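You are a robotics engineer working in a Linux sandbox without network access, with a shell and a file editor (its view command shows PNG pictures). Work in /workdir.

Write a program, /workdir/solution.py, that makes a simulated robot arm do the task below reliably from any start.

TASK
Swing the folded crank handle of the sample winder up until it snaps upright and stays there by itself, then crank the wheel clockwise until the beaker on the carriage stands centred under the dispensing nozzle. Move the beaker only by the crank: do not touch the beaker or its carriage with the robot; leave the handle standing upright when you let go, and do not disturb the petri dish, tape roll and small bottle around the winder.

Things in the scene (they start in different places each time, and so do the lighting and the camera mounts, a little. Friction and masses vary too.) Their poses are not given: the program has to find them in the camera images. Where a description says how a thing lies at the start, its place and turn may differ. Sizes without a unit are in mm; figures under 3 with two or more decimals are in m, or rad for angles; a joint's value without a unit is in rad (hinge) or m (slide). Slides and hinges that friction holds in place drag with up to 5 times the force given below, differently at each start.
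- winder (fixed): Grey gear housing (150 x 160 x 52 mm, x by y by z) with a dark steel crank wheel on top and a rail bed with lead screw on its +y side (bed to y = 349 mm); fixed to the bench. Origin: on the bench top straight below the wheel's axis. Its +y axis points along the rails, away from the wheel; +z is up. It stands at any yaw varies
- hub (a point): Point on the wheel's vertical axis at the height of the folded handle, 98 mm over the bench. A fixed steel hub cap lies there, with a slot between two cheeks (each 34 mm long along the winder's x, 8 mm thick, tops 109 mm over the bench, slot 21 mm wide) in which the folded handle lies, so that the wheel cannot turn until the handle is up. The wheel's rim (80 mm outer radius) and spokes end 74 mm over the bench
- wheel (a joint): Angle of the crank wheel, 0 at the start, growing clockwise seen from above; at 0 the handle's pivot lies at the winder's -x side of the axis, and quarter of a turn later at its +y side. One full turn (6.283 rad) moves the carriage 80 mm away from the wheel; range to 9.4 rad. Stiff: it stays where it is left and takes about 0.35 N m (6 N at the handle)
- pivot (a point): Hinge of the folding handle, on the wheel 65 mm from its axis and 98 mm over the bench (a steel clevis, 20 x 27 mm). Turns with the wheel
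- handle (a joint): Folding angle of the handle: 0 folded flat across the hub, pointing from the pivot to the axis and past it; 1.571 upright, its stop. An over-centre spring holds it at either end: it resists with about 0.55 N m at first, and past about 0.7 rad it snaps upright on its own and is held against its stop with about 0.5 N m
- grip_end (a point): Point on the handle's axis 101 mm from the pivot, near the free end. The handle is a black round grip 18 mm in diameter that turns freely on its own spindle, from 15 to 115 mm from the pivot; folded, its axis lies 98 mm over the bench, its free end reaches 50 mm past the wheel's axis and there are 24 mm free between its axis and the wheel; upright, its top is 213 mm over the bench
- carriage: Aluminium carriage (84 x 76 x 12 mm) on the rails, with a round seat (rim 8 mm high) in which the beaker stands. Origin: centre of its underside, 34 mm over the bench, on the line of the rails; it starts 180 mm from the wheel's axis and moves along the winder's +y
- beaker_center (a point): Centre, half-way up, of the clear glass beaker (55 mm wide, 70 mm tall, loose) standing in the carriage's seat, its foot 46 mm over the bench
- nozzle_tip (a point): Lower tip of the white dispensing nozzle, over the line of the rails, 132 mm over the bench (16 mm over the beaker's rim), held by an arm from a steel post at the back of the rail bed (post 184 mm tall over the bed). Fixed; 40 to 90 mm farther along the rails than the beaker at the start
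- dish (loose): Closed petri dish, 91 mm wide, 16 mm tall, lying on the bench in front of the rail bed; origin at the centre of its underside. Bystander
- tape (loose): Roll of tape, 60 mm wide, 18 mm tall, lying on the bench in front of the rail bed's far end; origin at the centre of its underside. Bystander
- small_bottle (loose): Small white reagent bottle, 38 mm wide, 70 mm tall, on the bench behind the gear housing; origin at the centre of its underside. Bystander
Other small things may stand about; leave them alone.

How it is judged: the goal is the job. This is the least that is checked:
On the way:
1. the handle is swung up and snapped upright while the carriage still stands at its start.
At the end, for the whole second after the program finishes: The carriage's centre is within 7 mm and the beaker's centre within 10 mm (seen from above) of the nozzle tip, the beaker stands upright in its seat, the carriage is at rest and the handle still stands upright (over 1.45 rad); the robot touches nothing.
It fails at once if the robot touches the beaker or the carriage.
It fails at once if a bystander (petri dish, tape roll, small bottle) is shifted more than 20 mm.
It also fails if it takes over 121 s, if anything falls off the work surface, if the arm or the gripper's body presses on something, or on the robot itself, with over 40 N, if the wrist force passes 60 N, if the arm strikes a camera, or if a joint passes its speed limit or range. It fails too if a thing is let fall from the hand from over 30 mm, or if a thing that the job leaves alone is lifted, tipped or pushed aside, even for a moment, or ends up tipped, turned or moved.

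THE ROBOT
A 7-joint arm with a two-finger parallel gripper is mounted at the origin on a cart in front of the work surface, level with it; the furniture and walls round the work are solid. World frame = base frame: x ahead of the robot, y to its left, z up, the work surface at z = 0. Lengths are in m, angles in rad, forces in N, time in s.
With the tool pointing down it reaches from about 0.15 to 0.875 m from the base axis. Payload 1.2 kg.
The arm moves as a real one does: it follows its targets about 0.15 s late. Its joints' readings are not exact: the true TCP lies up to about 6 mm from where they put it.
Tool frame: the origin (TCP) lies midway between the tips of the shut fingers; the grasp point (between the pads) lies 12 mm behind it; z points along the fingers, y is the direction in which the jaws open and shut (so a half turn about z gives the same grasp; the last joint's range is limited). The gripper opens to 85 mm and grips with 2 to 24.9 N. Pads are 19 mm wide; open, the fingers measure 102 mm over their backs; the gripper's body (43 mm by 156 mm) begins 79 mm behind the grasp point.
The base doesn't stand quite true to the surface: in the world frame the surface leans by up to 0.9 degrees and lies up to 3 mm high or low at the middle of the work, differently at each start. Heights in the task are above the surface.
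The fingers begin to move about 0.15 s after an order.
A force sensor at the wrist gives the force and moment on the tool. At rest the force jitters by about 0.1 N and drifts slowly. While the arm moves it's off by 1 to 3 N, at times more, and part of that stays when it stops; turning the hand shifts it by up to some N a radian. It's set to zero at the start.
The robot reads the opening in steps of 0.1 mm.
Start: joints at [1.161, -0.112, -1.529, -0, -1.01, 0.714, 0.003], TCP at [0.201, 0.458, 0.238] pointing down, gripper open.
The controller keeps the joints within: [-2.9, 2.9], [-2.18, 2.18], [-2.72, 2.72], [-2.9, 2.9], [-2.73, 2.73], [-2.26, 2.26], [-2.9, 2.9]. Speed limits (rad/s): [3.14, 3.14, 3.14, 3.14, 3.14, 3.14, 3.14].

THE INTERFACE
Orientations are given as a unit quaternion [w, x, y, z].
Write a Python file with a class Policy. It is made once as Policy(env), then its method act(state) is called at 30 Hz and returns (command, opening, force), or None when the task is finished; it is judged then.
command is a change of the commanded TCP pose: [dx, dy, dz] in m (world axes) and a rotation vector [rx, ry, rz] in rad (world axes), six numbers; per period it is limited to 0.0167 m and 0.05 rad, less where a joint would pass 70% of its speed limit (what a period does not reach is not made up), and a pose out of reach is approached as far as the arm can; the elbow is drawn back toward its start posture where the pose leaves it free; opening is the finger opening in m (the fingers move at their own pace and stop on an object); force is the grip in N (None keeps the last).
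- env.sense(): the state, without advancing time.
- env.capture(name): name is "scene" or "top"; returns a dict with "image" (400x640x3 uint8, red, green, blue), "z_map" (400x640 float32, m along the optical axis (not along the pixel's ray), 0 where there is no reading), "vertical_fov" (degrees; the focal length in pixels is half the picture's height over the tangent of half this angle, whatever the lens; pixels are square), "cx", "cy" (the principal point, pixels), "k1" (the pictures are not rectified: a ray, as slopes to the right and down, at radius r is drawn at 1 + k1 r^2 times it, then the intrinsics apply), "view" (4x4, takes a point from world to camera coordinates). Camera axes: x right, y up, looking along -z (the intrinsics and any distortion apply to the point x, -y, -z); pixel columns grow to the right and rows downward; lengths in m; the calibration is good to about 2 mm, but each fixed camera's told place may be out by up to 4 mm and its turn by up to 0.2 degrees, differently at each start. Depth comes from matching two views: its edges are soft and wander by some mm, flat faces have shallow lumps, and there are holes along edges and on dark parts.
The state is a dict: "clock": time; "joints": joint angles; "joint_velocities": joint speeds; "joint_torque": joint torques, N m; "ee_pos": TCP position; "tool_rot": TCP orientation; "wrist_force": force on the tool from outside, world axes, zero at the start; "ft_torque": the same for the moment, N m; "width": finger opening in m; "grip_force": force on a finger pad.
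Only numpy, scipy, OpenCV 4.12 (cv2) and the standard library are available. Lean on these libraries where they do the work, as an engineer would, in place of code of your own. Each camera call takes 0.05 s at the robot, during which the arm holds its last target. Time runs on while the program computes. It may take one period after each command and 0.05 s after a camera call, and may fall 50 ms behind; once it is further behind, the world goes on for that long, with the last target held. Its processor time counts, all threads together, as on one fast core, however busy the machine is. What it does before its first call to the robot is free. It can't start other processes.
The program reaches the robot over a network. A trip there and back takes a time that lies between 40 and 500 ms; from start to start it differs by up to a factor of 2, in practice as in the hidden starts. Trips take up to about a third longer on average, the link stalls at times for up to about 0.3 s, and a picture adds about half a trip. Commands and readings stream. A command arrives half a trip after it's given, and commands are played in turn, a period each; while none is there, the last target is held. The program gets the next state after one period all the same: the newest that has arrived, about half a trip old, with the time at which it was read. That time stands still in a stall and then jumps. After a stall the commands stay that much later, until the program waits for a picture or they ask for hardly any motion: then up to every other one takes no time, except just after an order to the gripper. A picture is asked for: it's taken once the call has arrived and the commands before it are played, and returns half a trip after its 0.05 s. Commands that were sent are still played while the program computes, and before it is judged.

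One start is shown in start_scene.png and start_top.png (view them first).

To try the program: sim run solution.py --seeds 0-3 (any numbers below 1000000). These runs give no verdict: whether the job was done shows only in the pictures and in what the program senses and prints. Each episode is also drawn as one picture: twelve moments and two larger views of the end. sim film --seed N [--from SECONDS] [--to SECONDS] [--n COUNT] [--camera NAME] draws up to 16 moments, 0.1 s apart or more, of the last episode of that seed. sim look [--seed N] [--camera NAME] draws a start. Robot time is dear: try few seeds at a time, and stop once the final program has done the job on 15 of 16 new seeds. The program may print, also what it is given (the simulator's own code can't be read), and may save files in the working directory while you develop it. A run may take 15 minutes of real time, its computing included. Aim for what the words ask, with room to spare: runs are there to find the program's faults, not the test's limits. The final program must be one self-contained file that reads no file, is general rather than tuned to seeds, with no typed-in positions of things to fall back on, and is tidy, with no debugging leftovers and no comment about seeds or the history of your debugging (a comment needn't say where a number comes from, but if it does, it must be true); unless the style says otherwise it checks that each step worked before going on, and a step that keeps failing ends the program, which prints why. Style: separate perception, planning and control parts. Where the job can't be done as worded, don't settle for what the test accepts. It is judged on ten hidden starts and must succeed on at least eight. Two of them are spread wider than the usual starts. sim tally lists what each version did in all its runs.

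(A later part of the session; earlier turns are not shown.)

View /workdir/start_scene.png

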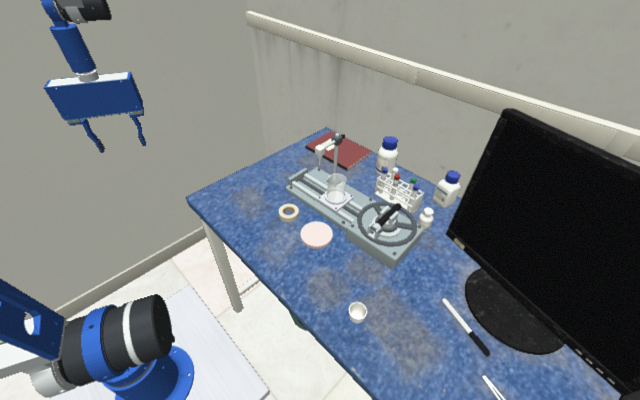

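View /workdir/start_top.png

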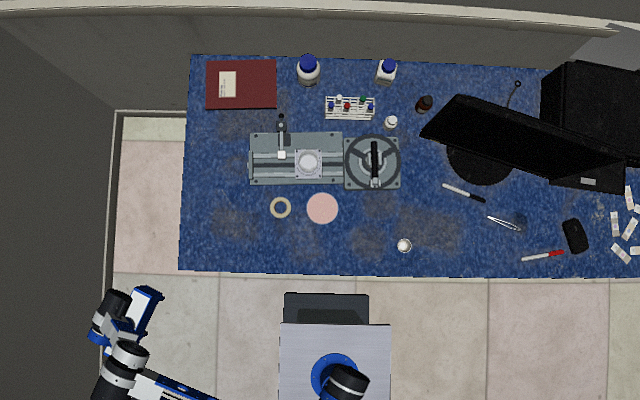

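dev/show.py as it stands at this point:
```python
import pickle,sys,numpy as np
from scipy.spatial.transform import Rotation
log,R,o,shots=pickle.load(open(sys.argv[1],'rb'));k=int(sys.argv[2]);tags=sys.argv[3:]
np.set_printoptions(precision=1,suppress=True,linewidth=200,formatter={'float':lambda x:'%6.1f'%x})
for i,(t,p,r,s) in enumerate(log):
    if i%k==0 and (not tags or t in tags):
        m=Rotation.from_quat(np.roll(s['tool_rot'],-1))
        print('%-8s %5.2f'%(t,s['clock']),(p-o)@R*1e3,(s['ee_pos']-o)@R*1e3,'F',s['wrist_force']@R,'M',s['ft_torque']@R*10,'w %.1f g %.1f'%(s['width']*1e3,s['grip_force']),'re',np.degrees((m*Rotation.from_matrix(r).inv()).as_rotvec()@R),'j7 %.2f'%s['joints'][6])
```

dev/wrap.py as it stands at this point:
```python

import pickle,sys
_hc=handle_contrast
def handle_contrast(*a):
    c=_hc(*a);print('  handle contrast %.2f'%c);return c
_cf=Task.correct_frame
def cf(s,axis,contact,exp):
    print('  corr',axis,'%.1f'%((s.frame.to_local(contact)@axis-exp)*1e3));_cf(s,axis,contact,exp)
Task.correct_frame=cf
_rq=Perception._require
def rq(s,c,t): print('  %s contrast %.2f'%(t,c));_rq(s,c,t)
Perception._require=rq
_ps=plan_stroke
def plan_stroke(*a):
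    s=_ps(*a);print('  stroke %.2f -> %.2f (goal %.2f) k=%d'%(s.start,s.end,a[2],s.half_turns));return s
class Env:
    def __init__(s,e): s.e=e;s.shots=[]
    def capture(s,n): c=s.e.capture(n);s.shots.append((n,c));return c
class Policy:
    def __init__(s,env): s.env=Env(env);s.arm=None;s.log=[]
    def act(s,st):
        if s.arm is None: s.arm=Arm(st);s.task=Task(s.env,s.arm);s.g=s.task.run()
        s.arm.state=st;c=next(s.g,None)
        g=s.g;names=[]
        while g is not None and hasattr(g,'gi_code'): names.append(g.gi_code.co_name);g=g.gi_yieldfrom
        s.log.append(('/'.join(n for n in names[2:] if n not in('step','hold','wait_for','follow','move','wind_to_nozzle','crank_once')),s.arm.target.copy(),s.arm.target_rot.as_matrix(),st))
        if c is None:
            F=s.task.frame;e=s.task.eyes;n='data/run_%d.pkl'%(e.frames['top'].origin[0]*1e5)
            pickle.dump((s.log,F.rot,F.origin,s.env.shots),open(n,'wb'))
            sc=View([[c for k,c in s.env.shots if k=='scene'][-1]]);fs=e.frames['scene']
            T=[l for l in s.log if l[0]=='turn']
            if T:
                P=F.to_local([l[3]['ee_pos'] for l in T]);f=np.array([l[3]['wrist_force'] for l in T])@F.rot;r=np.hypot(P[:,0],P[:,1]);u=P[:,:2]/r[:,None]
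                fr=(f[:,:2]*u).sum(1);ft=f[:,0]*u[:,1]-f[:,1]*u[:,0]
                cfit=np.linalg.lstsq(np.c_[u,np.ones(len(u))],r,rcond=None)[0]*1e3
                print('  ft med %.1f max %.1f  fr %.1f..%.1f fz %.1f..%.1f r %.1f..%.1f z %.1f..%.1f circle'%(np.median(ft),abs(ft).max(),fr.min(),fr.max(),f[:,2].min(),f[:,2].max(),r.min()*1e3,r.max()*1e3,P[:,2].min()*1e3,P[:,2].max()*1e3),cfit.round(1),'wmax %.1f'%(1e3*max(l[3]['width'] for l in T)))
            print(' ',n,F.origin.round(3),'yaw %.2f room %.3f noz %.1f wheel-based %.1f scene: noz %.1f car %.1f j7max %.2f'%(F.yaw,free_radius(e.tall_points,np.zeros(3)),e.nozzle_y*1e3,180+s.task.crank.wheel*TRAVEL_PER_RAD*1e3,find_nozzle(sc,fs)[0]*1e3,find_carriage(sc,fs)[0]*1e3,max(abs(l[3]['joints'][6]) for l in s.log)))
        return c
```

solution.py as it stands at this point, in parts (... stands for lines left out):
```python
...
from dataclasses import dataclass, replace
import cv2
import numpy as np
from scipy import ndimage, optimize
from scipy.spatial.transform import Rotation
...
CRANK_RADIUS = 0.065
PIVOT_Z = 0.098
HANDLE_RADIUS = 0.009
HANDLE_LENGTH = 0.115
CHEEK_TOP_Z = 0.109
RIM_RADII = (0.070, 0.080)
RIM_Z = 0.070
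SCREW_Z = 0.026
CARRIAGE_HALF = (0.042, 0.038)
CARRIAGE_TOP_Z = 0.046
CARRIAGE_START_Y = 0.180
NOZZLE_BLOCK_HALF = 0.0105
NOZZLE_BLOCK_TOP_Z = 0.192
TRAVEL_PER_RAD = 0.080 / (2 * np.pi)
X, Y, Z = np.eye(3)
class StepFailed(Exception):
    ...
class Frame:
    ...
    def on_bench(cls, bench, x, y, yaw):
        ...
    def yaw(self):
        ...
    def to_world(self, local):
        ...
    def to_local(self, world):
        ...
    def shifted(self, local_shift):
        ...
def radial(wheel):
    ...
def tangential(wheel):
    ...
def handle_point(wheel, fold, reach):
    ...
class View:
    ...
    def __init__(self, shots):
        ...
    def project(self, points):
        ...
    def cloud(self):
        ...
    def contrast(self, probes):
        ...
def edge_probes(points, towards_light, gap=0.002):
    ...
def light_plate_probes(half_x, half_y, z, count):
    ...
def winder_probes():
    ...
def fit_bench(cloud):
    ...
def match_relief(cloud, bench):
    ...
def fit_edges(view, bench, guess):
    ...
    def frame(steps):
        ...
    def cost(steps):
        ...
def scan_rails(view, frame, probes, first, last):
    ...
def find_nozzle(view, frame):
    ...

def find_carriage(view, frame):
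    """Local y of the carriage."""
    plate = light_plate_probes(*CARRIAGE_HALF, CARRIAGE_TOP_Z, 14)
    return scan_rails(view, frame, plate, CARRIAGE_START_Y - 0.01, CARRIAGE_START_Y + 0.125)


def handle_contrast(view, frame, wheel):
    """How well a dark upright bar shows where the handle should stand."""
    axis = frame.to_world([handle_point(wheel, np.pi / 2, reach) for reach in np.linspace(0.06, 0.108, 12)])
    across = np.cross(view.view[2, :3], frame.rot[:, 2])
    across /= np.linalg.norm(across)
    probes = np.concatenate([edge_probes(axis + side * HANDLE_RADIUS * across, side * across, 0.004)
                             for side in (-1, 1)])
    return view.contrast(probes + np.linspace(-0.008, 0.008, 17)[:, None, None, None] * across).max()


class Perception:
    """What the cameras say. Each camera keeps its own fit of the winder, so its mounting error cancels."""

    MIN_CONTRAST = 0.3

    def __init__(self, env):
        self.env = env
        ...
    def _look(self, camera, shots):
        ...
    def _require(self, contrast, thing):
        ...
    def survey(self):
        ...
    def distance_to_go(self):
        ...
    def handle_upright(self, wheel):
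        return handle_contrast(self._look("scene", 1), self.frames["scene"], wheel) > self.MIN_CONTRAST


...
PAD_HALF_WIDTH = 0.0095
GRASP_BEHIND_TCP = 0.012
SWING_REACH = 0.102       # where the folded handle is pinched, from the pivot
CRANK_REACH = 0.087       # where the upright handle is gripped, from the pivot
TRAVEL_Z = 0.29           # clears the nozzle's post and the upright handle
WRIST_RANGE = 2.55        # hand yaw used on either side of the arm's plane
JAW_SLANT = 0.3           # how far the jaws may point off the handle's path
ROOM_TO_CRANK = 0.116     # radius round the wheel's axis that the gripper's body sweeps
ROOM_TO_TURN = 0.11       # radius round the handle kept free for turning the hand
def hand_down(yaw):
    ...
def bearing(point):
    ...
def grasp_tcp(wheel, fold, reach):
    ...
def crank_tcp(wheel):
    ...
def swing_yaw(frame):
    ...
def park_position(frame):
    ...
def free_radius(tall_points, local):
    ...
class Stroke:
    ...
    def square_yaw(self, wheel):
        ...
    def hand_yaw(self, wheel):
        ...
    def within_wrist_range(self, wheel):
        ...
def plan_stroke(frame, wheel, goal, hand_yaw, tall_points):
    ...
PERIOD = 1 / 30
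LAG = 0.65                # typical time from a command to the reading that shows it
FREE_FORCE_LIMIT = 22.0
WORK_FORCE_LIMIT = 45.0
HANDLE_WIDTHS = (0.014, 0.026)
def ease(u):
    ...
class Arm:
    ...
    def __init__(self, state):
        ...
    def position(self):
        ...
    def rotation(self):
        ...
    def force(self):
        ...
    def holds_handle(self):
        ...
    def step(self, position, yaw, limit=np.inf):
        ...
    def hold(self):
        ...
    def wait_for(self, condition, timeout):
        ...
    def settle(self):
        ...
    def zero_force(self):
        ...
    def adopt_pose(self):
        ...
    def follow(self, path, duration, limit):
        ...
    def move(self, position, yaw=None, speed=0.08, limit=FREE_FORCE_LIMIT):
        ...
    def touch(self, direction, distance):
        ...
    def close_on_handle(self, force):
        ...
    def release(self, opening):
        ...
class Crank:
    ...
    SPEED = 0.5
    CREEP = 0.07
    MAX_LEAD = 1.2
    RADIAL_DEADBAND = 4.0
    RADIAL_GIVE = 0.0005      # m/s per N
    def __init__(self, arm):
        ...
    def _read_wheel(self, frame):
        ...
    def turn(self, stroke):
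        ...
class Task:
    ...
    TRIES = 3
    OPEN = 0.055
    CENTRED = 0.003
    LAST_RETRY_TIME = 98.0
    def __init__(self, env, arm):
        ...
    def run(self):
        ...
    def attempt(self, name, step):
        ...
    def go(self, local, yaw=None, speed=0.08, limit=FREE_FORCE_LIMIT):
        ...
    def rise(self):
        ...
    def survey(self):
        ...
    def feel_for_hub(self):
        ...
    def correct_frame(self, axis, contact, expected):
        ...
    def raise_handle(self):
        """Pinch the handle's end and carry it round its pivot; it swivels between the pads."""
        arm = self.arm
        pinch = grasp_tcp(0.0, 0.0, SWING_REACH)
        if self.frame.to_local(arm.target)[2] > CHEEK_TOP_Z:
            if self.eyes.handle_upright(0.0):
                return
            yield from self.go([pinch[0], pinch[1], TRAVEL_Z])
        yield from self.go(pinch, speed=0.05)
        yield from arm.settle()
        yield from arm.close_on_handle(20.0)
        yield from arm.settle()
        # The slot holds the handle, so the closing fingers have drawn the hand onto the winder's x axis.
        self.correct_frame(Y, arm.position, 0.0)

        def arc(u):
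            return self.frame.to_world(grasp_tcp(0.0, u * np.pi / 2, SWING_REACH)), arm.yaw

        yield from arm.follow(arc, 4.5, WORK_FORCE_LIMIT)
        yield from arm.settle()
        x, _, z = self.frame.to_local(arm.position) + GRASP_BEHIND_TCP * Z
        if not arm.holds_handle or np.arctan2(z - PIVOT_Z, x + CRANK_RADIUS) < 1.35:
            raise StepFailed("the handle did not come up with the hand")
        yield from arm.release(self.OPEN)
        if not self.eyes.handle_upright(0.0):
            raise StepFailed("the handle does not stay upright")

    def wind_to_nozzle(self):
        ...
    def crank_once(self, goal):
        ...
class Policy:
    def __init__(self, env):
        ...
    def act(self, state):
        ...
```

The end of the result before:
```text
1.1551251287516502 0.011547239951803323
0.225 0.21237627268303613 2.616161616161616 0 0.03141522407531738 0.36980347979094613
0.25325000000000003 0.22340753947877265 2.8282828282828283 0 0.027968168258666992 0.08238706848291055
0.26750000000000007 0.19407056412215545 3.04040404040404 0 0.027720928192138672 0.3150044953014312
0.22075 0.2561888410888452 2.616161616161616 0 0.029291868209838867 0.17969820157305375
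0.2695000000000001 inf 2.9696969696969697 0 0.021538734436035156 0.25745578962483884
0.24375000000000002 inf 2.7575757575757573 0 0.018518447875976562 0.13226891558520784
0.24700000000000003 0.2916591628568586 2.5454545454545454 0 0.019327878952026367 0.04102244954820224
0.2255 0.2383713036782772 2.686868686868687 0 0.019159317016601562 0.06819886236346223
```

```bash
cd /workdir; python3 - <<'E'
import re
s=open('dev/rest.py').read()
a=s.index('def handle_contrast');b=s.index('class Perception')
s=s[:a]+'''def handle_presence(view, frame, wheel):
    """The share of the upright handle's upper half along which the camera sees a surface."""
    points = frame.to_local(view.cloud())
    near = np.hypot(*(points - CRANK_RADIUS * radial(wheel))[:, :2].T) < HANDLE_RADIUS + 0.009
    slices = np.histogram(points[near, 2] - PIVOT_Z, bins=6, range=(0.05, 0.11))[0]
    return np.mean(slices >= 3)


'''+s[b:]
s=s.replace('''handle_contrast(self._look("scene", 1), self.frames["scene"], wheel) > self.MIN_CONTRAST''','''handle_presence(self._look("scene", 2), self.frames["scene"], wheel) > 0.6''')
s=s.replace('''        if not self.eyes.handle_upright(0.0):
            raise StepFailed("the handle does not stay upright")
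''','')
open('dev/rest.py','w').write(s)
E
sed -i 's/handle_contrast/handle_presence/g; s/handle contrast/handle presence/' dev/wrap.py
cat dev/perception.py dev/rest.py > solution.py; cat solution.py dev/wrap.py > dev/logged.py
python3 - <<'E'
import sys,pickle,glob,time;sys.path.insert(0,'.')
from solution import *
for f in glob.glob('data/log_*'):
    log,R,o,shots=pickle.load(open(f,'rb'))
    class E:
        def capture(s,n): return shots[0][1 if n=='top' else 2]
    p=Perception(E());p.survey()
    print([handle_presence(View([shots[i][2]]),p.frames['scene'],w) for i,w in((0,0),(3,1.88),(3,0),(3,4))])
E
sim run dev/logged.py --seeds 0-3
```

```text
[np.float64(0.0), np.float64(1.0), np.float64(0.0), np.float64(0.0)]
[np.float64(0.0), np.float64(1.0), np.float64(0.0), np.float64(0.0)]
seed 0: ran (83.9 s, 1.15 s of it while the program computed)
  peaks (forces smoothed over 0.04 s; joint_speed as a share of its limit): {'wrist_N': 15.53, 'joint_speed': 0.41}
  printed:
      winder contrast 0.64
      nozzle contrast 0.59
      corr [0. 0. 1.] 1.5
      corr [1. 0. 0.] 1.4
      corr [0. 1. 0.] -1.5
      stroke 0.00 -> 3.05 (goal 6.87) k=0
      stroke 3.05 -> 6.25 (goal 6.87) k=1
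      stroke 6.25 -> 6.87 (goal 6.87) k=2
      handle presence 1.00
      carriage contrast 0.52
    Handle upright, carriage +0.0 mm short of the nozzle
      ft med -5.2 max 7.6  fr -4.0..3.9 fz -6.6..9.0 r 64.2..65.9 z 172.7..173.1 circle [-0.2 -0.5 65. ] wmax 17.6
      data/run_53414.pkl [ 0.536 -0.099  0.005] yaw 0.06 room 0.194 noz 267.5 wheel-based 267.4 scene: noz 266.3 car 265.5 j7max 2.58
seed 1: ran (65.1 s, 1.46 s of it while the program computed)
  peaks (forces smoothed over 0.04 s; joint_speed as a share of its limit): {'wrist_N': 16.62, 'joint_speed': 0.41}
  printed:
      winder contrast 0.55
      nozzle contrast 0.68
      corr [0. 0. 1.] 3.6
      corr [1. 0. 0.] 8.5
      corr [0. 1. 0.] -4.0
      stroke 0.00 -> 2.65 (goal 3.20) k=0
      stroke 2.65 -> 3.20 (goal 3.20) k=1
      handle presence 1.00
      carriage contrast 0.51
    Handle upright, carriage +1.2 mm short of the nozzle
      ft med -6.0 max 8.6  fr -3.6..4.1 fz -0.7..10.2 r 63.8..65.1 z 172.6..173.0 circle [-0.1 -0.9 65.1] wmax 17.6
      data/run_48587.pkl [ 0.493 -0.06   0.004] yaw -0.25 room 0.256 noz 220.8 wheel-based 220.7 scene: noz 221.8 car 217.5 j7max 2.55
seed 2: ran (69.31 s, 1.13 s of it while the program computed)
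  peaks (forces smoothed over 0.04 s; joint_speed as a share of its limit): {'wrist_N': 15.31, 'joint_speed': 0.4}
  printed:
      winder contrast 0.59
      nozzle contrast 0.72
      corr [0. 0. 1.] -3.7
      corr [1. 0. 0.] 1.4
      corr [0. 1. 0.] -2.5
      stroke 0.00 -> 2.84 (goal 5.73) k=0
      stroke 2.85 -> 5.73 (goal 5.73) k=1
      handle presence 1.00
      carriage contrast 0.44
    Handle upright, carriage -0.0 mm short of the nozzle
      ft med -5.3 max 7.2  fr -2.8..3.9 fz -7.3..9.5 r 64.6..65.3 z 172.6..173.4 circle [-0.2 -0.1 65.1] wmax 17.7
      data/run_50190.pkl [ 0.503 -0.089  0.002] yaw -0.13 room 0.224 noz 253.0 wheel-based 252.9 scene: noz 254.0 car 251.8 j7max 2.55
seed 3: ran (64.96 s, 1.32 s of it while the program computed)
  peaks (forces smoothed over 0.04 s; joint_speed as a share of its limit): {'wrist_N': 14.34, 'joint_speed': 0.4}
  printed:
      winder contrast 0.61
      nozzle contrast 0.63
      corr [0. 0. 1.] -0.8
      corr [1. 0. 0.] 2.5
      corr [0. 1. 0.] 1.6
      stroke 0.00 -> 2.64 (goal 3.53) k=0
      stroke 2.63 -> 3.53 (goal 3.53) k=1
      handle presence 1.00
      carriage contrast 0.44
    Handle upright, carriage +1.2 mm short of the nozzle
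      ft med -5.4 max 6.9  fr -3.0..2.8 fz -2.4..9.8 r 64.2..65.2 z 172.7..173.2 circle [-0.3 -0.2 65. ] wmax 17.7
      data/run_49244.pkl [ 0.495 -0.13   0.   ] yaw -0.41 room 0.212 noz 225.0 wheel-based 224.8 scene: noz 227.8 car 222.8 j7max 2.55
seed 0 drawn, picture: /workdir/pics/film_14_0.png
seed 1 drawn, picture: /workdir/pics/film_14_1.png
seed 2 drawn, picture: /workdir/pics/film_14_2.png
seed 3 drawn, picture: /workdir/pics/film_14_3.png
4 run
```

View /workdir/pics/film_14_0.png

```bash
cd /workdir; sed -i "s/%-8s/%-28s/; s/,'re',np.degrees.*'j7/,'j7/" dev/show.py; python3 dev/show.py data/run_48587.pkl 12 | cut -c1-170
```

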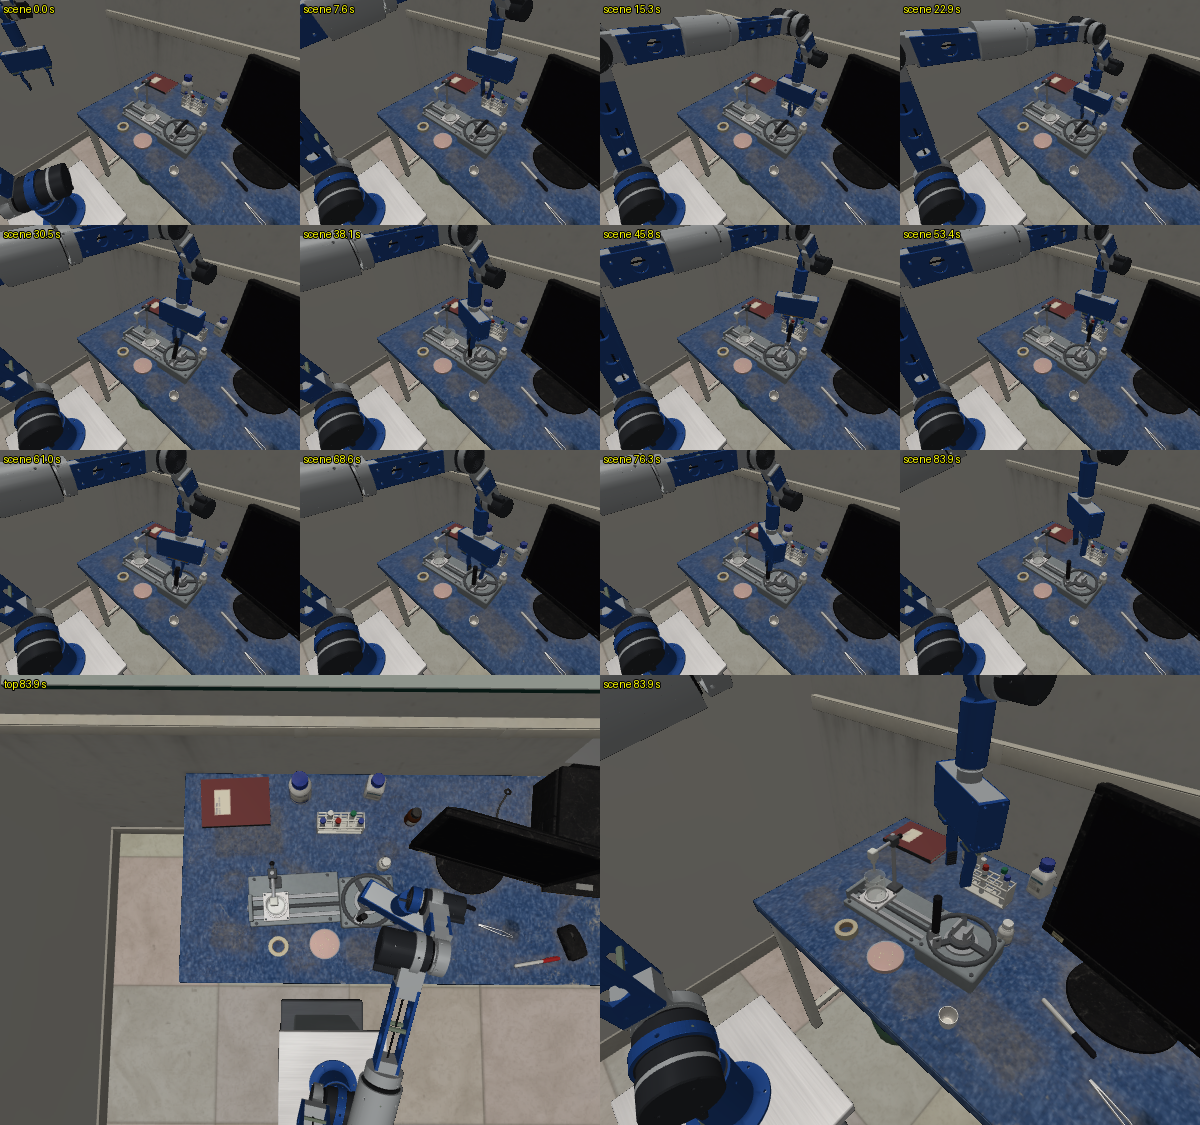

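```text
survey                        0.00 [-418.5  426.0  225.3] [-418.5  426.0  225.3] F [   0.0    0.0    0.0] M [   0.1   -0.1    0.0] w 84.7 g 0.0 j7 0.00
feel_for_hub/rise/go          3.58 [-418.5  426.0  280.0] [-415.5  427.7  230.1] F [   0.0   -0.2    0.1] M [  -0.2    0.2   -0.1] w 84.7 g 0.0 j7 0.01
feel_for_hub/go               3.96 [-406.5  413.6  286.4] [-415.8  425.9  247.5] F [  -1.0   -0.4   -2.3] M [  -0.4    0.2   -0.0] w 68.4 g 0.0 j7 0.01
feel_for_hub/go               4.37 [-359.6  365.4  286.4] [-413.8  425.9  290.0] F [   0.2   -0.2    0.9] M [  -0.1    0.3   -0.0] w 19.5 g 0.0 j7 0.00
feel_for_hub/go               4.77 [-288.8  292.5  286.4] [-384.4  397.5  291.6] F [   0.3   -0.4   -0.0] M [  -0.1    0.2   -0.1] w 18.1 g 0.0 j7 0.03
feel_for_hub/go               5.17 [-206.5  207.8  286.4] [-324.8  336.4  291.8] F [  -0.6   -1.1    0.4] M [  -0.1    0.3   -0.0] w 18.1 g 0.0 j7 0.07
feel_for_hub/go               5.57 [-125.3  124.2  286.4] [-248.3  255.8  291.9] F [   2.1    1.2    1.1] M [  -0.2    0.2    0.0] w 18.1 g 0.0 j7 0.09
feel_for_hub/go               5.97 [ -57.6   54.5  286.4] [-167.7  169.4  290.1] F [  -2.6   -1.5   -1.1] M [  -0.4    0.3   -0.0] w 18.1 g 0.0 j7 0.08
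feel_for_hub/go               6.34 [ -15.8   11.6  286.4] [ -96.9   94.8  289.6] F [  -2.1   -1.2   -1.1] M [  -0.7   -0.1    0.0] w 18.1 g 0.0 j7 0.09
feel_for_hub/go               6.77 [  -8.5    4.0  280.5] [ -35.9   30.9  289.6] F [  -1.2   -1.0    0.3] M [  -0.3    0.1    0.0] w 18.1 g 0.0 j7 0.13
feel_for_hub/go               7.17 [  -8.5    4.0  232.2] [  -6.9    7.3  290.7] F [  -1.5   -0.1   -0.1] M [  -0.3    0.0    0.1] w 18.1 g 0.0 j7 0.15
feel_for_hub/go               7.58 [  -8.5    4.0  167.3] [  -4.8    6.8  266.5] F [  -1.6   -0.6   -0.0] M [  -0.2    0.1    0.1] w 18.1 g 0.0 j7 0.15
feel_for_hub/go               7.97 [  -8.5    4.0  125.5] [  -5.6    6.4  206.7] F [  -1.2    0.2    0.6] M [  -0.3    0.2    0.0] w 18.1 g 0.0 j7 0.16
feel_for_hub/settle           8.38 [  -8.5    4.0  123.4] [  -5.4    6.3  148.8] F [  -1.3   -0.4    1.1] M [  -0.2    0.1    0.1] w 18.1 g 0.0 j7 0.16
feel_for_hub/settle           8.77 [  -8.5    4.0  123.4] [  -5.3    6.4  128.7] F [  -1.0   -0.4    0.1] M [  -0.3    0.2    0.1] w 18.1 g 0.0 j7 0.16
feel_for_hub/settle           9.18 [  -8.5    4.0  123.4] [  -5.3    6.4  128.2] F [  -1.1   -0.4    0.1] M [  -0.2    0.2    0.1] w 18.1 g 0.0 j7 0.16
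feel_for_hub/touch            9.57 [  -5.4    6.4  125.4] [  -5.3    6.4  128.1] F [  -1.1   -0.4    0.1] M [  -0.3    0.2    0.0] w 18.1 g 0.0 j7 0.16
feel_for_hub/touch            9.95 [  -5.4    6.4  121.8] [  -7.7    6.7  124.4] F [  -1.5   -0.4   -0.3] M [  -0.2    0.3    0.1] w 18.1 g 0.0 j7 0.15
feel_for_hub/touch           10.38 [  -5.4    6.4  118.2] [  -5.5    6.2  123.8] F [  -1.1   -0.2    0.1] M [  -0.3    0.1    0.1] w 18.1 g 0.0 j7 0.15
feel_for_hub/touch           10.77 [  -5.4    6.4  114.6] [  -3.9    6.4  121.9] F [  -1.4   -0.3   -0.2] M [  -0.2    0.2    0.0] w 18.1 g 0.0 j7 0.15
feel_for_hub/touch           11.18 [  -5.4    6.4  111.0] [  -5.3    6.2  116.6] F [  -1.3   -0.4    0.1] M [  -0.3    0.2    0.0] w 18.1 g 0.0 j7 0.15
feel_for_hub/touch           11.58 [  -5.4    6.4  107.4] [  -5.4    6.2  112.8] F [  -1.1   -0.3    0.1] M [  -0.3    0.2    0.1] w 18.1 g 0.0 j7 0.15
feel_for_hub/touch           11.94 [  -5.4    6.4  103.8] [  -5.4    6.2  109.5] F [  -1.1   -0.5    0.2] M [  -0.3    0.1    0.2] w 18.1 g 0.0 j7 0.15
feel_for_hub/touch/settle    12.38 [  -5.4    6.4  102.9] [  -5.3    6.1  109.1] F [  -4.0   -1.0   10.5] M [  -0.2    5.6    0.4] w 17.9 g 4.6 j7 0.14
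feel_for_hub/touch/settle    12.76 [  -5.4    6.4  102.9] [  -5.3    6.2  109.0] F [  -5.8   -1.0   15.9] M [   0.0    8.8    0.6] w 17.9 g 6.8 j7 0.14
feel_for_hub/go              13.17 [  -6.5    5.5  110.5] [  -5.2    6.2  109.0] F [  -6.0   -0.9   16.2] M [  -0.1    9.0    0.6] w 17.9 g 6.8 j7 0.14
feel_for_hub/go              13.57 [  -2.1    4.0  123.0] [  -5.2    6.2  109.0] F [  -5.9   -1.2   16.1] M [   0.1    9.0    0.5] w 17.9 g 6.8 j7 0.14
feel_for_hub/go              13.98 [  41.2    4.0  123.0] [  -9.1    4.9  117.9] F [  -1.3   -0.0    0.6] M [  -0.3    0.2    0.0] w 18.1 g 0.0 j7 0.14
feel_for_hub/go              14.38 [  67.0    4.0  122.8] [  20.4    6.2  123.4] F [  -1.5    0.0    1.0] M [   0.2    0.2    0.1] w 6.0 g 0.0 j7 0.14
feel_for_hub/go              14.77 [  67.0    4.0   99.4] [  60.7    1.5  122.8] F [  -0.8    0.1   -0.4] M [  -0.3    0.0    0.1] w 6.0 g 0.0 j7 0.13
feel_for_hub/settle          15.18 [  67.0    4.0   88.0] [  70.0    3.4  116.8] F [  -1.2   -0.5   -0.1] M [  -0.3    0.1    0.1] w 6.0 g 0.0 j7 0.13
feel_for_hub/settle          15.53 [  67.0    4.0   88.0] [  66.8    3.9   91.6] F [  -1.5   -0.1   -0.2] M [  -0.4    0.1    0.1] w 6.0 g 0.0 j7 0.13
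feel_for_hub/settle          15.97 [  67.0    4.0   88.0] [  67.1    4.1   88.2] F [  -1.2   -0.3    0.0] M [  -0.2    0.1    0.0] w 6.0 g 0.0 j7 0.13
feel_for_hub/touch           16.38 [  63.4    4.0   88.0] [  67.2    4.1   88.0] F [  -1.3   -0.4    0.3] M [  -0.2    0.2    0.1] w 6.0 g 0.0 j7 0.13
feel_for_hub/touch           16.73 [  59.8    4.0   88.0] [  65.1    3.9   85.9] F [  -1.2   -0.1   -0.0] M [  -0.3    0.0    0.1] w 6.0 g 0.0 j7 0.13
feel_for_hub/touch           17.18 [  56.2    4.0   88.0] [  61.6    3.9   87.7] F [  -1.1   -0.0   -0.2] M [  -0.2    0.2    0.1] w 6.0 g 0.0 j7 0.13
feel_for_hub/touch           17.57 [  52.6    4.0   88.0] [  59.5    4.2   88.1] F [  -0.5   -0.3   -0.5] M [  -0.0   -1.4    0.1] w 6.0 g 0.5 j7 0.13
feel_for_hub/touch/settle    17.95 [  49.9    4.0   88.0] [  59.5    4.5   88.7] F [   3.9   -0.0   -2.5] M [   0.1   -8.9    0.4] w 6.0 g 2.5 j7 0.13
feel_for_hub/touch/settle    18.32 [  49.9    4.0   88.0] [  59.5    4.5   89.1] F [   7.4   -0.0   -4.4] M [   0.5  -14.9    0.8] w 6.0 g 4.2 j7 0.13
feel_for_hub/touch/settle    18.76 [  49.9    4.0   88.0] [  59.5    4.5   89.5] F [   8.4   -0.2   -4.9] M [   0.7  -16.6    0.8] w 6.0 g 4.7 j7 0.13
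feel_for_hub/go              19.17 [  64.2    4.0   88.0] [  59.5    4.5   89.5] F [   8.3   -0.1   -4.9] M [   0.7  -16.6    0.8] w 6.0 g 4.7 j7 0.13
feel_for_hub/release         19.57 [  59.6    4.5   89.5] [  59.5    4.5   88.6] F [   3.9   -0.3   -1.3] M [  -0.4   -8.7    0.5] w 6.0 g 2.5 j7 0.13
feel_for_hub/release/settle  19.96 [  59.5    4.5   89.5] [  59.4    4.3   87.6] F [  -0.6   -0.5    0.3] M [  -0.6   -1.1    0.1] w 6.0 g 0.3 j7 0.13
feel_for_hub/release/settle  20.38 [  59.5    4.5   89.5] [  59.4    4.5   89.4] F [  -1.2   -0.6    0.0] M [  -0.3    0.1    0.1] w 6.0 g 0.0 j7 0.13
feel_for_hub/release         20.77 [  59.5    4.5   89.5] [  59.4    4.5   89.4] F [  -1.0   -0.3   -0.1] M [  -0.2   -0.1    0.1] w 6.0 g 0.1 j7 0.13
feel_for_hub/release         21.13 [  59.5    4.5   89.5] [  59.5    4.5   89.4] F [  -1.1   -0.2   -0.1] M [  -0.1   -0.2    0.1] w 6.0 g 0.1 j7 0.13
raise_handle/go              21.57 [  59.2    4.5   89.4] [  59.3    4.4   89.5] F [  -1.3   -0.5   -0.0] M [  -0.3    0.2    0.0] w 52.6 g 0.0 j7 0.13
raise_handle/go              21.94 [  37.3    4.0   86.1] [  59.4    4.4   89.5] F [  -1.2   -0.5    0.1] M [  -0.3    0.1    0.1] w 55.0 g 0.0 j7 0.13
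raise_handle/settle          22.36 [  37.0    4.0   86.0] [  47.3    4.1   87.6] F [  -1.2   -0.7    0.0] M [  -0.3    0.0    0.1] w 55.0 g 0.0 j7 0.13
raise_handle/settle          22.77 [  37.0    4.0   86.0] [  36.8    4.3   86.0] F [  -1.2   -0.2    0.2] M [  -0.2    0.2    0.2] w 55.0 g 0.0 j7 0.13
raise_handle/close_on_handle 23.18 [  37.0    4.0   86.0] [  36.8    4.3   85.9] F [  -1.3   -0.4    0.1] M [  -0.3    0.2    0.0] w 55.0 g 0.0 j7 0.13
raise_handle/close_on_handle 23.55 [  37.0    4.0   86.0] [  36.8    4.3   86.0] F [  -1.1   -0.2    0.3] M [  -0.2    0.2    0.1] w 54.8 g 0.0 j7 0.13
raise_handle/settle          23.94 [  37.0    4.0   86.0] [  36.8   -0.3   85.9] F [  -1.2   -3.4    0.2] M [  -5.9    0.9    0.8] w 17.6 g 20.0 j7 0.13
raise_handle/settle          24.37 [  37.0    4.0   86.0] [  36.8   -0.1   85.9] F [  -1.1   -5.5    0.3] M [  -9.7    0.3    1.4] w 17.6 g 20.0 j7 0.13
raise_handle/settle          24.76 [  37.0    4.0   86.0] [  36.8    0.0   85.8] F [  -1.3   -5.6    0.3] M [  -9.8    0.2    1.4] w 17.6 g 20.0 j7 0.13
raise_handle                 25.15 [  37.0    0.0   88.5] [  36.8   -0.0   85.8] F [  -1.3   -5.7    0.4] M [  -9.7    0.2    1.4] w 17.6 g 20.0 j7 0.13
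raise_handle                 25.57 [  36.4    0.0   97.4] [  36.9   -0.3   86.0] F [  -1.1   -3.2   -1.6] M [  -5.3   -0.2    1.0] w 17.6 g 20.0 j7 0.13
raise_handle                 25.98 [  33.9   -0.0  111.1] [  36.8   -0.2   88.7] F [   1.9   -3.1   -8.0] M [  -5.7   -7.0    0.9] w 17.6 g 20.0 j7 0.13
raise_handle                 26.38 [  28.0    0.0  127.9] [  34.9   -0.2  103.4] F [   1.1   -3.2   -7.4] M [  -5.8   -5.9    0.9] w 17.6 g 20.0 j7 0.12
raise_handle                 26.77 [  18.0   -0.0  145.3] [  30.7   -0.2  119.4] F [   0.2   -2.9   -5.6] M [  -4.9   -4.4    1.1] w 17.6 g 20.0 j7 0.13
raise_handle                 27.18 [   3.9    0.0  161.2] [  23.2   -0.2  136.3] F [  -0.8   -3.3   -4.8] M [  -6.5   -2.7    1.2] w 17.6 g 20.0 j7 0.13
raise_handle                 27.56 [ -12.9   -0.0  173.7] [  13.8   -0.2  150.4] F [  -0.7   -3.9   -4.2] M [  -7.4   -1.6    1.3] w 17.7 g 20.0 j7 0.13
raise_handle                 27.97 [ -30.3    0.0  181.9] [  -1.5   -0.2  166.4] F [  -3.4   -4.2   -4.4] M [  -8.5    1.9    1.1] w 17.7 g 20.0 j7 0.13
raise_handle                 28.35 [ -46.1   -0.0  186.2] [ -16.9   -0.1  177.0] F [  -2.4   -4.5   -2.4] M [  -8.9    1.5    0.8] w 17.7 g 20.0 j7 0.14
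raise_handle                 28.77 [ -58.0   -0.0  187.8] [ -34.8   -0.1  184.7] F [  -2.5   -4.7    1.3] M [  -9.0    1.0    0.4] w 17.6 g 20.0 j7 0.14
raise_handle                 29.18 [ -64.4    0.0  188.0] [ -49.6   -0.2  188.1] F [  -3.3   -5.0    4.2] M [  -9.3    1.0   -0.0] w 17.6 g 20.0 j7 0.15
raise_handle/settle          29.57 [ -65.0    0.0  188.0] [ -60.6   -0.2  189.1] F [  -3.0   -4.8    4.6] M [  -9.2    2.2   -0.0] w 17.6 g 20.0 j7 0.15
raise_handle/settle          29.98 [ -65.0    0.0  188.0] [ -65.4   -0.2  189.2] F [  -3.8   -4.9    4.8] M [  -9.2    2.7    0.0] w 17.6 g 20.0 j7 0.15
raise_handle/release         30.38 [ -65.0   -0.0  188.1] [ -65.6   -0.2  189.2] F [  -3.6   -4.9    5.0] M [  -9.3    2.5   -0.0] w 17.6 g 20.0 j7 0.15
raise_handle/release/settle  30.72 [ -65.5   -0.2  189.2] [ -65.6   -0.2  189.2] F [  -3.5   -4.8    4.9] M [  -9.3    2.6    0.1] w 17.6 g 20.0 j7 0.15
raise_handle/release/settle  31.15 [ -65.5   -0.2  189.2] [ -66.0   -0.2  189.3] F [  -3.5   -4.7    2.5] M [  -9.0    2.3    0.1] w 17.6 g 20.0 j7 0.15
raise_handle/release/settle  31.56 [ -65.5   -0.2  189.2] [ -66.0   -0.2  189.2] F [  -3.1   -4.8    2.4] M [  -9.0    1.7    0.0] w 17.6 g 20.0 j7 0.15
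raise_handle/release         31.98 [ -65.5   -0.2  189.2] [ -66.0   -0.2  189.2] F [  -3.3   -4.7    2.8] M [  -9.1    1.7    0.1] w 17.6 g 20.0 j7 0.15
raise_handle/release         32.38 [ -65.5   -0.2  189.2] [ -64.7    5.1  189.3] F [  -1.2    1.4    0.2] M [   0.3    0.2    0.0] w 29.6 g 0.1 j7 0.16
go                           32.77 [ -65.2   -0.1  179.1] [ -65.6    1.8  189.0] F [  -1.7   -0.1    0.1] M [  -0.3    0.2    0.1] w 55.0 g 0.0 j7 0.15
settle                       33.17 [ -65.0    0.0  173.0] [ -65.2   -0.5  187.8] F [  -1.6   -0.1    0.4] M [  -0.3    0.2    0.2] w 55.0 g 0.0 j7 0.15
settle                       33.56 [ -65.0    0.0  173.0] [ -65.1   -0.6  173.7] F [  -1.6   -0.0   -0.1] M [  -0.2    0.2    0.0] w 55.0 g 0.0 j7 0.15
settle                       33.95 [ -65.0    0.0  173.0] [ -65.0   -0.1  173.0] F [  -1.2   -0.5    0.1] M [  -0.3    0.2    0.1] w 55.0 g 0.0 j7 0.15
close_on_handle              34.38 [ -65.0    0.0  173.0] [ -65.1    0.1  172.9] F [  -1.2   -0.6    0.1] M [  -0.3    0.2    0.1] w 55.0 g 0.0 j7 0.15
close_on_handle              34.77 [ -65.0    0.0  173.0] [ -65.0    0.1  172.9] F [  -1.1   -0.2    0.2] M [  -0.1    0.2    0.1] w 52.8 g 0.0 j7 0.15
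turn                         35.17 [ -65.0   -0.2  173.0] [ -65.1   -0.7  173.0] F [  -1.3   -0.5    0.3] M [  -0.2    0.6    0.1] w 17.6 g 24.9 j7 0.16
turn                         35.56 [ -65.0    4.4  173.0] [ -65.1   -0.7  172.9] F [  -1.4   -0.5    0.7] M [  -0.1    0.6   -0.0] w 17.6 g 24.9 j7 0.16
turn                         35.98 [ -63.7   14.1  173.0] [ -65.1   -0.6  172.9] F [  -2.0   -1.2    2.0] M [  -1.4    1.3    0.1] w 17.6 g 24.9 j7 0.21
turn                         36.38 [ -59.5   26.3  173.0] [ -65.0    2.2  172.8] F [  -1.7   -6.4    7.7] M [  -8.5    1.7    0.1] w 17.6 g 24.9 j7 0.39
turn                         36.77 [ -53.0   37.6  173.0] [ -63.7   12.9  172.7] F [  -3.4   -4.9    7.7] M [  -7.9    3.6    0.1] w 17.6 g 24.9 j7 0.58
turn                         37.17 [ -44.6   47.5  173.0] [ -60.0   24.7  172.7] F [  -5.3   -3.8    8.9] M [  -6.4    5.9    0.2] w 17.6 g 24.9 j7 0.72
turn                         37.52 [ -34.3   55.5  173.0] [ -54.6   34.9  172.7] F [  -5.7   -3.5    9.5] M [  -5.1    7.0    0.1] w 17.6 g 24.9 j7 0.87
turn                         37.98 [ -22.6   61.2  173.0] [ -44.9   46.5  172.6] F [  -7.4   -1.8    9.4] M [  -3.4    8.1    0.2] w 17.6 g 24.9 j7 1.09
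turn                         38.33 [ -10.0   64.4  173.0] [ -35.3   54.1  172.6] F [  -6.8   -1.9   10.0] M [  -3.3    8.0    0.2] w 17.6 g 24.9 j7 1.27
turn                         38.77 [   3.0   65.1  173.0] [ -22.2   60.5  172.7] F [  -6.8   -1.3    9.8] M [  -3.5    7.8    0.3] w 17.6 g 24.9 j7 1.50
turn                         39.17 [  15.9   63.2  173.0] [  -9.8   63.7  172.7] F [  -6.8   -0.9    9.5] M [  -3.8    8.0    0.3] w 17.6 g 24.9 j7 1.70
turn                         39.56 [  28.1   58.8  173.0] [   2.2   64.3  172.7] F [  -7.3   -1.1    9.2] M [  -3.2    8.4    0.3] w 17.6 g 24.9 j7 1.89
turn                         39.98 [  39.2   52.0  173.0] [  14.5   62.6  172.7] F [  -7.1   -1.3    9.4] M [  -3.5    9.1    0.3] w 17.6 g 24.9 j7 2.09
turn                         40.38 [  48.6   43.6  173.0] [  24.5   59.3  172.7] F [  -7.3   -0.0    9.8] M [  -2.8    9.9    0.3] w 17.6 g 24.9 j7 2.25
turn                         40.74 [  55.0   35.9  173.0] [  34.3   54.1  172.8] F [  -7.2    1.9    8.7] M [  -0.6   10.0    0.3] w 17.6 g 24.9 j7 2.41
turn                         41.17 [  58.8   30.1  173.0] [  43.8   46.5  172.8] F [  -6.5    2.8    8.8] M [   1.4    9.8    0.3] w 17.6 g 24.9 j7 2.53
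turn                         41.57 [  60.7   26.3  173.0] [  49.4   40.5  172.9] F [  -6.7    3.1    9.6] M [   2.6    9.4    0.3] w 17.6 g 24.9 j7 2.54
turn                         41.96 [  61.6   24.0  173.0] [  52.7   36.0  172.9] F [  -6.6    3.9    8.9] M [   3.3    9.1    0.4] w 17.6 g 24.9 j7 2.53
turn                         42.37 [  62.1   22.2  173.0] [  54.6   33.1  172.9] F [  -6.4    4.3    8.7] M [   3.9    8.8    0.3] w 17.6 g 24.9 j7 2.53
turn/settle                  42.77 [  62.2   21.7  173.0] [  55.7   31.3  172.9] F [  -6.1    4.5    8.1] M [   4.4    8.4    0.2] w 17.6 g 24.9 j7 2.53
turn/settle                  43.17 [  62.2   21.7  173.0] [  56.3   30.0  172.9] F [  -5.9    5.0    8.3] M [   4.9    7.9    0.3] w 17.6 g 24.9 j7 2.53
release                      43.58 [  60.0   24.8  173.0] [  56.4   30.0  173.0] F [  -5.8    4.6    8.1] M [   4.8    8.0    0.3] w 17.6 g 24.9 j7 2.53
release/settle               43.98 [  56.4   30.0  172.9] [  56.4   30.0  172.9] F [  -5.7    4.7    8.1] M [   4.8    7.9    0.3] w 17.6 g 24.9 j7 2.53
release/settle               44.37 [  56.4   30.0  172.9] [  56.2   30.4  173.0] F [  -3.2    1.0    5.4] M [  -1.4    4.1    0.3] w 17.6 g 24.9 j7 2.55
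release                      44.76 [  56.4   30.0  172.9] [  56.2   30.4  173.0] F [  -2.9    1.0    5.4] M [  -1.7    3.7    0.2] w 17.6 g 24.9 j7 2.55
release                      45.16 [  56.4   30.0  172.9] [  56.1   30.4  173.0] F [  -2.9    0.8    5.7] M [  -1.6    3.8    0.3] w 17.6 g 24.9 j7 2.55
release                      45.58 [  56.4   30.0  172.9] [  57.4   30.8  171.1] F [  -0.7    0.7    0.3] M [  -0.2    0.1    0.1] w 45.5 g 0.0 j7 2.55
go                           45.97 [  56.4   30.0  172.9] [  56.6   30.4  172.4] F [  -0.9    1.3    0.3] M [  -0.2    0.1    0.2] w 55.0 g 0.0 j7 2.55
go                           46.36 [  56.5   30.0  172.9] [  56.5   30.3  172.6] F [  -0.9    1.4   -0.2] M [  -0.2    0.1    0.3] w 55.0 g 0.0 j7 2.53
go                           46.77 [  56.6   30.1  173.0] [  56.3   30.3  172.6] F [  -1.0    0.1    0.1] M [  -0.2    0.2    0.3] w 55.0 g 0.0 j7 2.35
go                           47.16 [  56.8   30.2  173.0] [  56.3   30.3  172.6] F [  -1.3    1.3   -0.4] M [  -0.1    0.2    0.3] w 55.0 g 0.0 j7 2.01
go                           47.54 [  57.0   30.3  173.0] [  56.2   30.3  172.6] F [  -0.3    1.1    0.7] M [  -0.3    0.1    0.2] w 55.0 g 0.0 j7 1.57
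go                           47.94 [  57.2   30.4  173.0] [  56.2   30.3  172.6] F [  -0.8   -0.1    0.1] M [  -0.2    0.2    0.3] w 55.0 g 0.0 j7 1.07
go                           48.38 [  57.3   30.5  173.0] [  56.1   30.2  172.6] F [  -2.0   -0.1   -0.3] M [  -0.3    0.1    0.2] w 55.0 g 0.0 j7 0.53
go                           48.77 [  57.4   30.5  173.0] [  56.1   30.2  172.6] F [  -0.2   -0.2   -0.4] M [  -0.3    0.2   -0.0] w 55.0 g 0.0 j7 0.10
settle                       49.14 [  57.4   30.5  173.0] [  56.1   30.1  172.6] F [  -0.7   -1.0    0.4] M [  -0.3    0.1    0.0] w 55.0 g 0.0 j7 -0.17
settle                       49.58 [  57.4   30.5  173.0] [  55.9   30.1  172.6] F [  -0.8   -0.3    0.4] M [  -0.2    0.2    0.1] w 55.0 g 0.0 j7 -0.31
settle                       49.98 [  57.4   30.5  173.0] [  57.1   30.3  172.8] F [  -0.9   -0.5    0.3] M [  -0.2    0.2    0.0] w 55.0 g 0.0 j7 -0.31
close_on_handle              50.38 [  57.4   30.5  173.0] [  57.3   30.3  172.9] F [  -0.8   -0.7    0.3] M [  -0.2    0.2    0.1] w 55.0 g 0.0 j7 -0.31
close_on_handle              50.77 [  57.4   30.5  173.0] [  57.2   30.4  172.9] F [  -0.7   -0.7    0.3] M [  -0.3    0.2    0.1] w 55.0 g 0.0 j7 -0.31
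turn                         51.17 [  57.1   31.1  173.0] [  56.9   31.2  172.9] F [  -1.3   -1.2    1.2] M [  -2.2    0.4    0.1] w 17.6 g 24.9 j7 -0.31
turn                         51.52 [  58.8   27.8  173.0] [  56.9   31.1  172.9] F [  -1.3   -1.0    0.4] M [  -1.0    0.8    0.0] w 17.6 g 24.9 j7 -0.31
turn                         51.98 [  62.1   19.9  173.0] [  56.9   31.0  172.9] F [  -1.8   -0.6    0.9] M [  -0.8    1.6    0.1] w 17.6 g 24.9 j7 -0.28
turn                         52.38 [  64.1   10.8  173.0] [  57.2   30.5  172.9] F [  -4.2    4.7    1.9] M [   6.7    5.7    0.1] w 17.6 g 24.9 j7 -0.14
turn                         52.77 [  65.1    2.7  173.0] [  60.7   22.7  172.9] F [  -3.8    4.7    0.9] M [   6.9    4.4    0.0] w 17.6 g 24.9 j7 -0.03
turn                         53.17 [  65.4   -3.1  173.0] [  63.3   14.4  173.0] F [  -2.3    4.8    0.7] M [   7.5    2.7    0.1] w 17.6 g 24.9 j7 0.01
turn                         53.58 [  65.2   -6.9  173.0] [  64.5    7.4  173.0] F [  -2.2    4.8    0.3] M [   7.6    1.9    0.1] w 17.6 g 24.9 j7 0.04
turn                         53.98 [  65.0   -9.2  173.0] [  64.9    2.9  173.0] F [  -2.4    5.3    0.8] M [   7.6    2.5    0.1] w 17.6 g 24.9 j7 0.07
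turn                         54.38 [  64.6  -11.0  173.0] [  65.1    0.0  173.0] F [  -2.9    5.0    1.2] M [   7.6    3.2    0.2] w 17.6 g 24.9 j7 0.10
turn/settle                  54.77 [  64.5  -11.8  173.0] [  65.0   -1.7  172.9] F [  -3.1    5.2    1.7] M [   7.6    3.6    0.1] w 17.6 g 24.9 j7 0.13
turn/settle                  55.17 [  64.5  -11.8  173.0] [  65.0   -3.3  173.0] F [  -3.2    5.0    0.4] M [   7.8    3.4    0.2] w 17.6 g 24.9 j7 0.16
release                      55.58 [  64.6  -10.5  173.0] [  65.0   -3.3  173.0] F [  -3.2    5.3    0.4] M [   7.7    3.5    0.0] w 17.6 g 24.9 j7 0.16
release/settle               55.96 [  65.0   -3.3  173.0] [  65.0   -3.3  173.0] F [  -3.1    5.2    0.3] M [   7.8    3.4    0.1] w 17.6 g 24.9 j7 0.16
release/settle               56.36 [  65.0   -3.3  173.0] [  65.0   -3.1  173.0] F [  -3.1    3.0    0.6] M [   4.2    3.2    0.1] w 17.6 g 24.9 j7 0.16
release/settle               56.78 [  65.0   -3.3  173.0] [  65.0   -3.1  173.0] F [  -3.0    3.3   -0.4] M [   5.6    3.3    0.1] w 17.6 g 24.9 j7 0.17
release                      57.17 [  65.0   -3.3  173.0] [  65.0   -3.1  173.0] F [  -2.8    3.6   -0.1] M [   6.1    3.2    0.1] w 17.6 g 24.9 j7 0.16
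release                      57.57 [  65.0   -3.3  173.0] [  68.8   -7.9  173.5] F [  -0.9   -0.2   -0.2] M [  -0.1    0.1    0.1] w 33.7 g 0.0 j7 0.16
rise/go                      57.94 [  65.0   -3.3  194.8] [  67.5   -8.9  173.4] F [  -1.3   -0.2    0.3] M [  -0.2    0.3    0.0] w 55.0 g 0.0 j7 0.16
rise/go                      58.32 [  65.0   -3.3  263.2] [  67.1   -8.7  173.6] F [  -1.3   -0.1   -0.3] M [  -0.2    0.1    0.2] w 55.0 g 0.0 j7 0.16
                             58.77 [  62.0   -3.9  290.0] [  65.6   -4.0  229.2] F [  -1.5   -0.7    0.6] M [  -0.3    0.2    0.1] w 55.0 g 0.0 j7 0.16
                             59.17 [   8.5  -13.4  289.7] [  64.9   -3.4  286.9] F [  -0.5    0.0    0.5] M [  -0.2    0.1    0.1] w 55.0 g 0.0 j7 0.16
                             59.57 [ -51.6  -24.0  289.3] [  41.5   -6.6  290.4] F [  -0.6    0.6    0.1] M [  -0.1    0.1    0.1] w 55.0 g 0.0 j7 0.16
settle                       59.94 [ -59.7  -25.5  289.2] [ -19.3  -17.3  291.0] F [  -0.9   -1.0   -0.3] M [  -0.2    0.2    0.0] w 55.0 g 0.0 j7 0.15
settle                       60.37 [ -59.7  -25.5  289.2] [ -58.4  -24.8  289.9] F [  -1.0   -0.5    0.2] M [  -0.3    0.1    0.2] w 55.0 g 0.0 j7 0.15
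settle                       60.77 [ -59.7  -25.5  289.2] [ -59.8  -25.5  289.1] F [  -1.2   -0.5    0.4] M [  -0.3    0.0    0.1] w 55.0 g 0.0 j7 0.15
```

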